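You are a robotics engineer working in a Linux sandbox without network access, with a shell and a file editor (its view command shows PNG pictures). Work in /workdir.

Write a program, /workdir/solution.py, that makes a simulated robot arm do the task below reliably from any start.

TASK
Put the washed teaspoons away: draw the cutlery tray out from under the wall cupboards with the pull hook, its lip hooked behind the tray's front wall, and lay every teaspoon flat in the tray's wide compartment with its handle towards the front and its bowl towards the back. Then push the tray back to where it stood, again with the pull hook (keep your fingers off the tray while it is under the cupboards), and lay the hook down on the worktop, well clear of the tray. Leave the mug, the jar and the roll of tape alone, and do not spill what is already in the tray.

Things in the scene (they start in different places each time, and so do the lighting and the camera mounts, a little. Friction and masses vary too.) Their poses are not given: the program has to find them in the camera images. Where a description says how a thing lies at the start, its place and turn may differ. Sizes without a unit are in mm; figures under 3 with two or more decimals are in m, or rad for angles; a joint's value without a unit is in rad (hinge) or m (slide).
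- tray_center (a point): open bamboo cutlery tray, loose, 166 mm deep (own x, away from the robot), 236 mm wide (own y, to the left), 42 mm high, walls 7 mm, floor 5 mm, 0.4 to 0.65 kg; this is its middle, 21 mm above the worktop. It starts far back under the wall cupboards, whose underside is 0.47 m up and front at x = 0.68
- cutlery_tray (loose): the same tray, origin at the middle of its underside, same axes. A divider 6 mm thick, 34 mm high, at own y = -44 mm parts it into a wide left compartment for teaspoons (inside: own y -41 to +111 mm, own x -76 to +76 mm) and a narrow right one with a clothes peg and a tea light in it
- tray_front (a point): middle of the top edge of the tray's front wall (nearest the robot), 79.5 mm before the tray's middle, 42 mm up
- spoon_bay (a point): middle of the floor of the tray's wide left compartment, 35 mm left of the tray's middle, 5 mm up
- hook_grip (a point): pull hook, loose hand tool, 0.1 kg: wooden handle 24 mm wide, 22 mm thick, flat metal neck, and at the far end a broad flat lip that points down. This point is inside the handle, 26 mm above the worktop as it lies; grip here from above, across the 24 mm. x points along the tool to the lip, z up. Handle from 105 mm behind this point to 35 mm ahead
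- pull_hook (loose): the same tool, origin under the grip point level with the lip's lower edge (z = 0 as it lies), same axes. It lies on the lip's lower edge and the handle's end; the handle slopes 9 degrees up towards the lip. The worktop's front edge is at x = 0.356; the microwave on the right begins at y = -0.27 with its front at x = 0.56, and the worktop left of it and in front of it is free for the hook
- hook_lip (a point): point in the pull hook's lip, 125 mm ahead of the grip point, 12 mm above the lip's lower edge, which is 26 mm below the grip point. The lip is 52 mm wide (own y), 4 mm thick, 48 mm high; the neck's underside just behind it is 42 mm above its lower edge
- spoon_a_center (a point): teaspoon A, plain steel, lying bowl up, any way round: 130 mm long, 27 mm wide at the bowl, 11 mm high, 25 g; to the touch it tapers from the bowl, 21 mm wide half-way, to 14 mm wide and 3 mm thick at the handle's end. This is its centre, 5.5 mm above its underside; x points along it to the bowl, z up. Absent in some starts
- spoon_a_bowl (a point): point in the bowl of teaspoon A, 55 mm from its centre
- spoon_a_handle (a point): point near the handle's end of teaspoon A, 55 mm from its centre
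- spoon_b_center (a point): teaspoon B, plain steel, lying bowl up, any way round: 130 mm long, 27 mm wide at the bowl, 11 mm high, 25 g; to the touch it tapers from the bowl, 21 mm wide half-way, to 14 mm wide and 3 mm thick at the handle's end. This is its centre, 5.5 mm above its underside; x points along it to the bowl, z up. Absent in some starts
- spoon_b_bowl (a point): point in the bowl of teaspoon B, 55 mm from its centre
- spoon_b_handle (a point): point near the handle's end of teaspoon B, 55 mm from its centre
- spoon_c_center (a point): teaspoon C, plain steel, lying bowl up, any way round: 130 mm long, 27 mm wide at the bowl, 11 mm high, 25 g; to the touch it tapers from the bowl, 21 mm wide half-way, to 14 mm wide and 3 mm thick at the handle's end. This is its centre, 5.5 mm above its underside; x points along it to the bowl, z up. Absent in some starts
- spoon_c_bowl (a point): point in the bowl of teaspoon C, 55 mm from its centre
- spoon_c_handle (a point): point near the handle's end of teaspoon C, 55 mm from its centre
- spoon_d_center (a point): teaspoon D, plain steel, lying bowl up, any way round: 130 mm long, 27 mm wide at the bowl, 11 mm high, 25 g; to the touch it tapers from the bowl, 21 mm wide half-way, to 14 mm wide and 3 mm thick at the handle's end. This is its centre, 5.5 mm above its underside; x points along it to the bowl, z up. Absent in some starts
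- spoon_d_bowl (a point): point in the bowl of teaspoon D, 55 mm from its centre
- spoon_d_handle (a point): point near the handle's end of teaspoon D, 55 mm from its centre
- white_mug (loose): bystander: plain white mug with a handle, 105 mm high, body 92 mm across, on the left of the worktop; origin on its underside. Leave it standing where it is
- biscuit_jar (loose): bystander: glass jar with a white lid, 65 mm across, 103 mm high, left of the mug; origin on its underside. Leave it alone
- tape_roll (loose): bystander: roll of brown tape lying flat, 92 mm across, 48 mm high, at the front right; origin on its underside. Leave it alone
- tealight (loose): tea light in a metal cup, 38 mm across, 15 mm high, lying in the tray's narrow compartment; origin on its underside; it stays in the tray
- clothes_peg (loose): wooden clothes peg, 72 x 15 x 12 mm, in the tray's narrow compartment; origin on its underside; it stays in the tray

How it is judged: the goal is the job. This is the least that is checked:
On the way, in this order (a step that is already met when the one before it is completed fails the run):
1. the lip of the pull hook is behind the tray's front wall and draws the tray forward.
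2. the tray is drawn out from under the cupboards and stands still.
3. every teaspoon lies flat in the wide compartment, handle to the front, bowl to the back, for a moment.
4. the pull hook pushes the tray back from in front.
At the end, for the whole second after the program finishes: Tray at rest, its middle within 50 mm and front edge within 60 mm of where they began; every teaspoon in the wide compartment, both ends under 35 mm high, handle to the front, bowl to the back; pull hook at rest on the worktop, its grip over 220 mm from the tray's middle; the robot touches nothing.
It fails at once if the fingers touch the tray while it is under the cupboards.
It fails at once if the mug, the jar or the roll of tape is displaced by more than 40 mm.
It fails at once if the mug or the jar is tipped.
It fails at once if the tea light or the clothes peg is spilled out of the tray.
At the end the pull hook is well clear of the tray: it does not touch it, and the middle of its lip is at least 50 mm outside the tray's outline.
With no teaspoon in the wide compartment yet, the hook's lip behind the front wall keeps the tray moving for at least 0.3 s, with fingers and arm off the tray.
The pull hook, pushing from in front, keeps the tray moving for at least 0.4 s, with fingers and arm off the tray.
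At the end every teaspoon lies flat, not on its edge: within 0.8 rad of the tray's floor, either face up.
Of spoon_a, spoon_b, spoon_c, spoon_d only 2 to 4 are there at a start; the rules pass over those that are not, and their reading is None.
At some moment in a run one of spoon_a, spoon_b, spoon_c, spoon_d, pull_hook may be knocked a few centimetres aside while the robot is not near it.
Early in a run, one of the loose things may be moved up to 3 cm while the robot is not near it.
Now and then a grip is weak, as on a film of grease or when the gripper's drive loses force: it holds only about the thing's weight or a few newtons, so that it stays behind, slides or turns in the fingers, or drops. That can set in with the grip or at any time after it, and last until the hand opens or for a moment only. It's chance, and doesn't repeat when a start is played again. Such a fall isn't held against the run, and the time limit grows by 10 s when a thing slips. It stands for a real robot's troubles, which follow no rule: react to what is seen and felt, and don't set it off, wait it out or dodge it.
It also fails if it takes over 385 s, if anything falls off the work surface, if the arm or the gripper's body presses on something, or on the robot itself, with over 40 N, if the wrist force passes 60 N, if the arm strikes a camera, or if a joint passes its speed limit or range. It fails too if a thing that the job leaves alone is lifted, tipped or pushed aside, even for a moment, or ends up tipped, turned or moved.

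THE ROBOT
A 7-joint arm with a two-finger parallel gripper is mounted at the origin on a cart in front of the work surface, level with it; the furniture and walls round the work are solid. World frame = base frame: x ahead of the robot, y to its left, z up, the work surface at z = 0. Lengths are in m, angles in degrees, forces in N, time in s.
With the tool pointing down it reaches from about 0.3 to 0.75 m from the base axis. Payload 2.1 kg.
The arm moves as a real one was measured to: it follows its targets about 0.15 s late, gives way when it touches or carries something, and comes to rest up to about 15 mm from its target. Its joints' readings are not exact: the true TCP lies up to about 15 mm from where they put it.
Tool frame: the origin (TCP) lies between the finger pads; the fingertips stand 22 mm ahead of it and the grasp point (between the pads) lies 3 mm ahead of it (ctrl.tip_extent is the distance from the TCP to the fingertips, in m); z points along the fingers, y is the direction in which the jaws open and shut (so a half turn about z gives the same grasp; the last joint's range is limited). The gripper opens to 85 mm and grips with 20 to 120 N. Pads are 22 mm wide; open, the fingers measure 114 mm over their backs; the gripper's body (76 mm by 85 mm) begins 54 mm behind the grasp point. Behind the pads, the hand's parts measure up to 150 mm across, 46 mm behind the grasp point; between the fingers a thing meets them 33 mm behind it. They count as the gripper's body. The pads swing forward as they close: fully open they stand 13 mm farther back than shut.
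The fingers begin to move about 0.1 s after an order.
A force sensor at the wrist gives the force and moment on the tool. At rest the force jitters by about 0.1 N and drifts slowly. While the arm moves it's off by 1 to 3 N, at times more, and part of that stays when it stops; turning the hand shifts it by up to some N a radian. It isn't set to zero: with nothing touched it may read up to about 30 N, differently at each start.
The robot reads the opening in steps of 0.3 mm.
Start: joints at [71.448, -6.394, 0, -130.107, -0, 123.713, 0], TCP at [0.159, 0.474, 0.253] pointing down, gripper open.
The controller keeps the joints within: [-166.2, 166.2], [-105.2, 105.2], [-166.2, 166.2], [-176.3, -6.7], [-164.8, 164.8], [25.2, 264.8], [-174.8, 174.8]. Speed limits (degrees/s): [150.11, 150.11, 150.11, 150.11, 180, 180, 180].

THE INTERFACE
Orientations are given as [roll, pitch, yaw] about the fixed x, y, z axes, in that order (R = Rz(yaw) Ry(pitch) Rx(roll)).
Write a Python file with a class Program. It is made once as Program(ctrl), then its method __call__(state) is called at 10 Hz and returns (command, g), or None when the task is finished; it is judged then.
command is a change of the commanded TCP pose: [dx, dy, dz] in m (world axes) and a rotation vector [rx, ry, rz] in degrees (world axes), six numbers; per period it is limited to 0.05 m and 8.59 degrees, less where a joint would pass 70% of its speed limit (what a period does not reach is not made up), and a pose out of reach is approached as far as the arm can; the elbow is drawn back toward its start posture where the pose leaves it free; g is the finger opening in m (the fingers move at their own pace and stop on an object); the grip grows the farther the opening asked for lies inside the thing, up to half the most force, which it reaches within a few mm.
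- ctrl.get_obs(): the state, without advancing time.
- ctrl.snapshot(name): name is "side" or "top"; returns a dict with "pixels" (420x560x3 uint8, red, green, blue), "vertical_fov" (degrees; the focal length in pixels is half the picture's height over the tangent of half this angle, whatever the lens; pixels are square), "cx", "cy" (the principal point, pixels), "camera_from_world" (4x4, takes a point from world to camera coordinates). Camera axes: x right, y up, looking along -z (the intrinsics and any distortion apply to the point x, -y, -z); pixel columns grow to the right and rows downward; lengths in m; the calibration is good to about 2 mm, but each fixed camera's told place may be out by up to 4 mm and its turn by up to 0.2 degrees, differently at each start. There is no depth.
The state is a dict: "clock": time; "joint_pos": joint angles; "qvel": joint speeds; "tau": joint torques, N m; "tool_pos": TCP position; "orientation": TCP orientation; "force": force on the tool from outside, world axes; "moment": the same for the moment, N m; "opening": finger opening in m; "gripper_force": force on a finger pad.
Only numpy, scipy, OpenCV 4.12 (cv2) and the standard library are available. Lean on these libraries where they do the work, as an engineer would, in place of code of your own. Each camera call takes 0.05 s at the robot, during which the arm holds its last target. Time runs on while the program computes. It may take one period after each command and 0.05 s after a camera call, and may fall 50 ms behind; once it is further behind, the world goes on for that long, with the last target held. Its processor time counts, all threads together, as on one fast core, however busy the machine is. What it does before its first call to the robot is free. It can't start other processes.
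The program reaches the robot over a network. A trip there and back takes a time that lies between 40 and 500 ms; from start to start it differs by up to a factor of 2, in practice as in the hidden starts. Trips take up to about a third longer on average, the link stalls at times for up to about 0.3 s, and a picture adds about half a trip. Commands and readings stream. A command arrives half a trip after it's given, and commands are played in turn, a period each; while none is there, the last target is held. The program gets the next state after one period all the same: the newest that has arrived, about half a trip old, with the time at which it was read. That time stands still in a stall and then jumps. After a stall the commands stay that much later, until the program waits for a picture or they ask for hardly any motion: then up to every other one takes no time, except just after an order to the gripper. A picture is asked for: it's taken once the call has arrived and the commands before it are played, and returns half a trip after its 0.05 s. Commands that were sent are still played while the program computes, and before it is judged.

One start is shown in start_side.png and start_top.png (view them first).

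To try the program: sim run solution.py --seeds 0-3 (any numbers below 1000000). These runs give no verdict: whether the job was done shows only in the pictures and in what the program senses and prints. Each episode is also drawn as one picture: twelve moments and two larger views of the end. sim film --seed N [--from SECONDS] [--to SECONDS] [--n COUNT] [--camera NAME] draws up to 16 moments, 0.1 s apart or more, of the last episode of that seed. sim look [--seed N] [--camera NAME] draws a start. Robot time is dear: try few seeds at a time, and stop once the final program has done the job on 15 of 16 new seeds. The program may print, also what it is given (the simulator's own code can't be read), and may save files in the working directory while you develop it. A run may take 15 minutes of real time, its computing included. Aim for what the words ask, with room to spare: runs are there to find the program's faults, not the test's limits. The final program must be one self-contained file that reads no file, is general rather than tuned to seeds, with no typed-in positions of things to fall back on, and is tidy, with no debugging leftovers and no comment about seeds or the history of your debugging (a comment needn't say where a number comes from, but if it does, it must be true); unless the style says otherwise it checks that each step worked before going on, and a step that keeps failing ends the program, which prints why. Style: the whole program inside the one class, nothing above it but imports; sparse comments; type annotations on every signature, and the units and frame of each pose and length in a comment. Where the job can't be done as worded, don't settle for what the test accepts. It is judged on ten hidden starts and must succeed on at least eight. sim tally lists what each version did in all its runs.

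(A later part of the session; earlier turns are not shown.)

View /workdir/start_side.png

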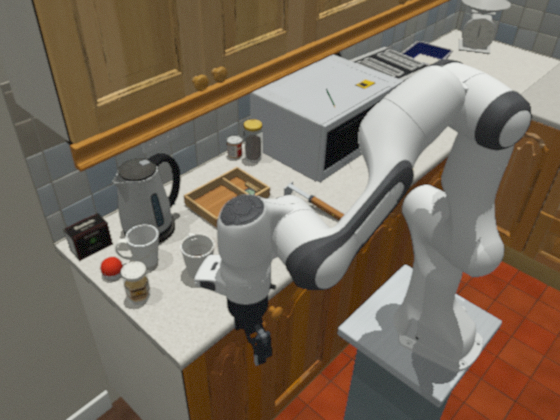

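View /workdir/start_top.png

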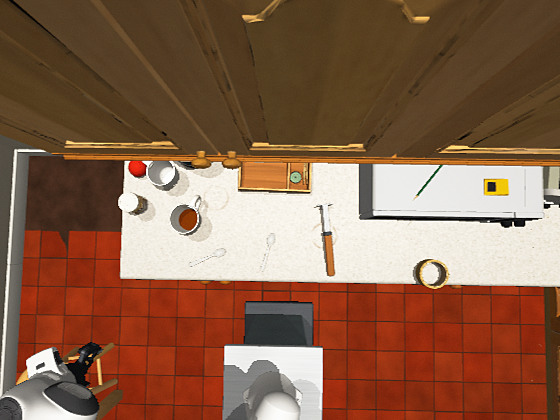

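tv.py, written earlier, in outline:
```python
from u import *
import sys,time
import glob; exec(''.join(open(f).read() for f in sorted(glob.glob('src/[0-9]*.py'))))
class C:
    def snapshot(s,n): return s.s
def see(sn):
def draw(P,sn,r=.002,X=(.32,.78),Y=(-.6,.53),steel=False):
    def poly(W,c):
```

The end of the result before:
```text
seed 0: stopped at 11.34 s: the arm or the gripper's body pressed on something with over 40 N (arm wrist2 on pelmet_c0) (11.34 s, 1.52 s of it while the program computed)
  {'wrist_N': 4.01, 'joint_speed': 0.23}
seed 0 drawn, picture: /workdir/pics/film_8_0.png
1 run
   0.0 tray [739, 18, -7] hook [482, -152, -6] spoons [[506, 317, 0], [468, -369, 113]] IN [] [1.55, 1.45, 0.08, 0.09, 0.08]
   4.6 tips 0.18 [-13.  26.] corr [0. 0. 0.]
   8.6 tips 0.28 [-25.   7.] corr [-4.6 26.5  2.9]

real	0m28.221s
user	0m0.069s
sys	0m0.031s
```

```bash
cd /workdir; cat > lg.py <<'E'
from tv import *
def load(s):
    L=[];Q=[]
    with open(f'r/s{s}.pkl','rb') as f:
        while 1:
            try: a,b=pickle.load(f)
            except EOFError: break
            L+=a;Q+=b
    return np.array(L),Q
def show(L,a,b,k=1):
    np.set_printoptions(precision=1,linewidth=250)
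    for r in L[(L[:,0]>=a)&(L[:,0]<=b)][::k]: print(f'{r[0]:.1f} tip',r[6:9]*1000,'e',r[9:12]*1000,np.degrees(r[12:15]),'tr',r[15:18]*1000,'F',r[21:24],f'o {r[27]*1000:.1f} {r[28]:.0f}',r[30:].round().astype(int))
def tipim(sn,t):
    sc,sh,face=t; c=proj(sn,face.mean(0)); k=8; M=np.array([[k,0,160-k*c[0]],[0,k,160-k*c[1]]])
    im=cv2.warpAffine(((sn['pixels'][...,::-1]/255)**.6*255).astype(np.uint8),M,(320,320),flags=cv2.INTER_CUBIC)
    for d,col in ((np.zeros(3),(255,0,0)),(np.r_[sh,0],(0,255,0))): cv2.polylines(im,[cv2.convexHull(((proj(sn,face+d)-c)*k+160).astype(np.int32))],True,col,1)
    cv2.putText(im,f'{sc:.2f}',(2,14),0,.5,(255,0,255),2); return im
if __name__=='__main__':
    if sys.argv[1]=='tips': sheet([tipim(sn,d['tips']) for s in sys.argv[2:] for t,sn,d in load(s)[1] if 'tips' in d],6)
    elif sys.argv[1]=='pics':
        c=[]
        for s in sys.argv[2:]:
          for t,sn,d in load(s)[1]:
            if 'tips' in d: continue
            c.append(draw(see(sn),sn,.0019,X=(.28,.78))); cv2.putText(c[-1],f'{s}: {t:.0f}',(490,50),0,.6,(255,0,0),2)
        sheet(c,3)
    else: show(load(sys.argv[1])[0],float(sys.argv[2]),float(sys.argv[3]),int(sys.argv[4]))
E
python3 lg.py 0 0 12 5; python3 lg.py tips 0
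```

View /workdir/m.png

View /workdir/pics/film_8_0.png

```text
0.0 tip [159.  473.8 229. ] e [ 1.2 -0.9 -0.4] [ 0.1 -0.   0.1] tr [0. 0. 0.] F [0. 0. 0.] o 85.4 0 [  71   -6    0 -130    0  124    0]
1.8 tip [159.  473.8 229. ] e [ 56.6 -44.2 -21.5] [-6.3  1.9  4. ] tr [0. 0. 0.] F [-0.4  0.  -0. ] o 70.9 0 [  71   -6    0 -130    0  124    0]
2.3 tip [208.9 438.4 209.1] e [101.2 -82.5 -37.4] [-13.8   2.9   8.7] tr [0. 0. 0.] F [0.6 0.9 0.6] o 0.0 0 [  68   -4   -3 -130   -1  122   -8]
2.8 tip [288.7 373.8 176.3] e [109.8 -87.  -46.1] [-15.2   1.9   8.9] tr [0. 0. 0.] F [-0.6  1.3 -1.5] o 0.0 0 [  63    2   -8 -127   -6  117  -21]
3.3 tip [379.5 301.5 138.4] e [ 40.5 -31.5 -65.8] [-7.3  0.9  4. ] tr [0. 0. 0.] F [-0.  -0.3  0.4] o 0.0 0 [  57   12  -11 -121  -15  114  -32]
3.8 tip [411.9 268.2  74.6] e [ 8.1  1.8 -4.6] [-0.1 -0.6  1. ] tr [0. 0. 0.] F [-0.5 -0.6 -1.3] o 0.0 0 [  54   23  -11 -117  -19  116  -34]
5.0 tip [402.9 293.5  72.9] e [ 7.7 -4.8 13.5] [ 0.  -0.5  0.7] tr [0. 0. 0.] F [-0.9 -0.3 -1. ] o 0.0 0 [  54   24  -11 -117  -19  116  -34]
5.5 tip [408.3 292.6  76.5] e [ 11.5 -22.3  52.8] [-0.2  0.   0.8] tr [0. 0. 0.] F [-1.1  0.  -1.4] o 0.0 0 [  54   24  -11 -116  -20  116  -34]
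6.0 tip [424.4 278.2 126.3] e [ 10.6 -35.6   3.7] [-1.3  0.5  0.9] tr [0. 0. 0.] F [-0.7 -0.4 -0.2] o 0.0 0 [  52   18  -11 -116  -21  112  -37]
6.5 tip [433.7 255.  125.6] e [  58.1 -116.7    4.4] [-0.1  0.1  1.1] tr [0. 0. 0.] F [-2.3  0.  -1. ] o 0.0 0 [  50   18  -12 -117  -22  112  -38]
7.0 tip [489.  151.1 128.6] e [ 47.9 -95.4 -25.2] [ 0.8 -0.7  1.9] tr [0. 0. 0.] F [-0.9 -0.6 -0.3] o 0.0 0 [  42   17  -16 -120  -26  116  -46]
7.5 tip [530.5  64.2 121.2] e [  9.5 -14.2 -51.2] [-0.2 -0.4  1.8] tr [0. 0. 0.] F [-0.6 -0.6  0.9] o 0.0 0 [  34   18  -19 -121  -29  123  -53]
8.0 tip [535.4  50.4  68.5] e [ 4.6 -0.4  1.5] [-0.  -1.4  0.2] tr [0. 0. 0.] F [-0.8 -0.3 -1.4] o 0.0 0 [  32   24  -19 -121  -30  130  -54]
9.3 tip [518.5  55.3  53.8] e [14.5 -3.1 46.5] [-0.  -1.5 -0.1] tr [0. 0. 0.] F [-0.7 -0.3 -0.7] o 0.0 0 [  31   24  -18 -121  -31  130  -54]
9.8 tip [535.3  56.7  80.8] e [ 4.7 -6.7 49.2] [-1.   0.8  0.3] tr [0. 0. 0.] F [-1.1  0.2 -1.5] o 0.0 0 [  30   21  -17 -120  -31  129  -54]
10.3 tip [544.1  53.4 125.5] e [-12.7 -31.    4.5] [ -0.8   1.2 -13.9] tr [0. 0. 0.] F [-0.7 -0.5 -1.2] o 0.0 0 [  29   17  -16 -118  -31  124  -56]
```

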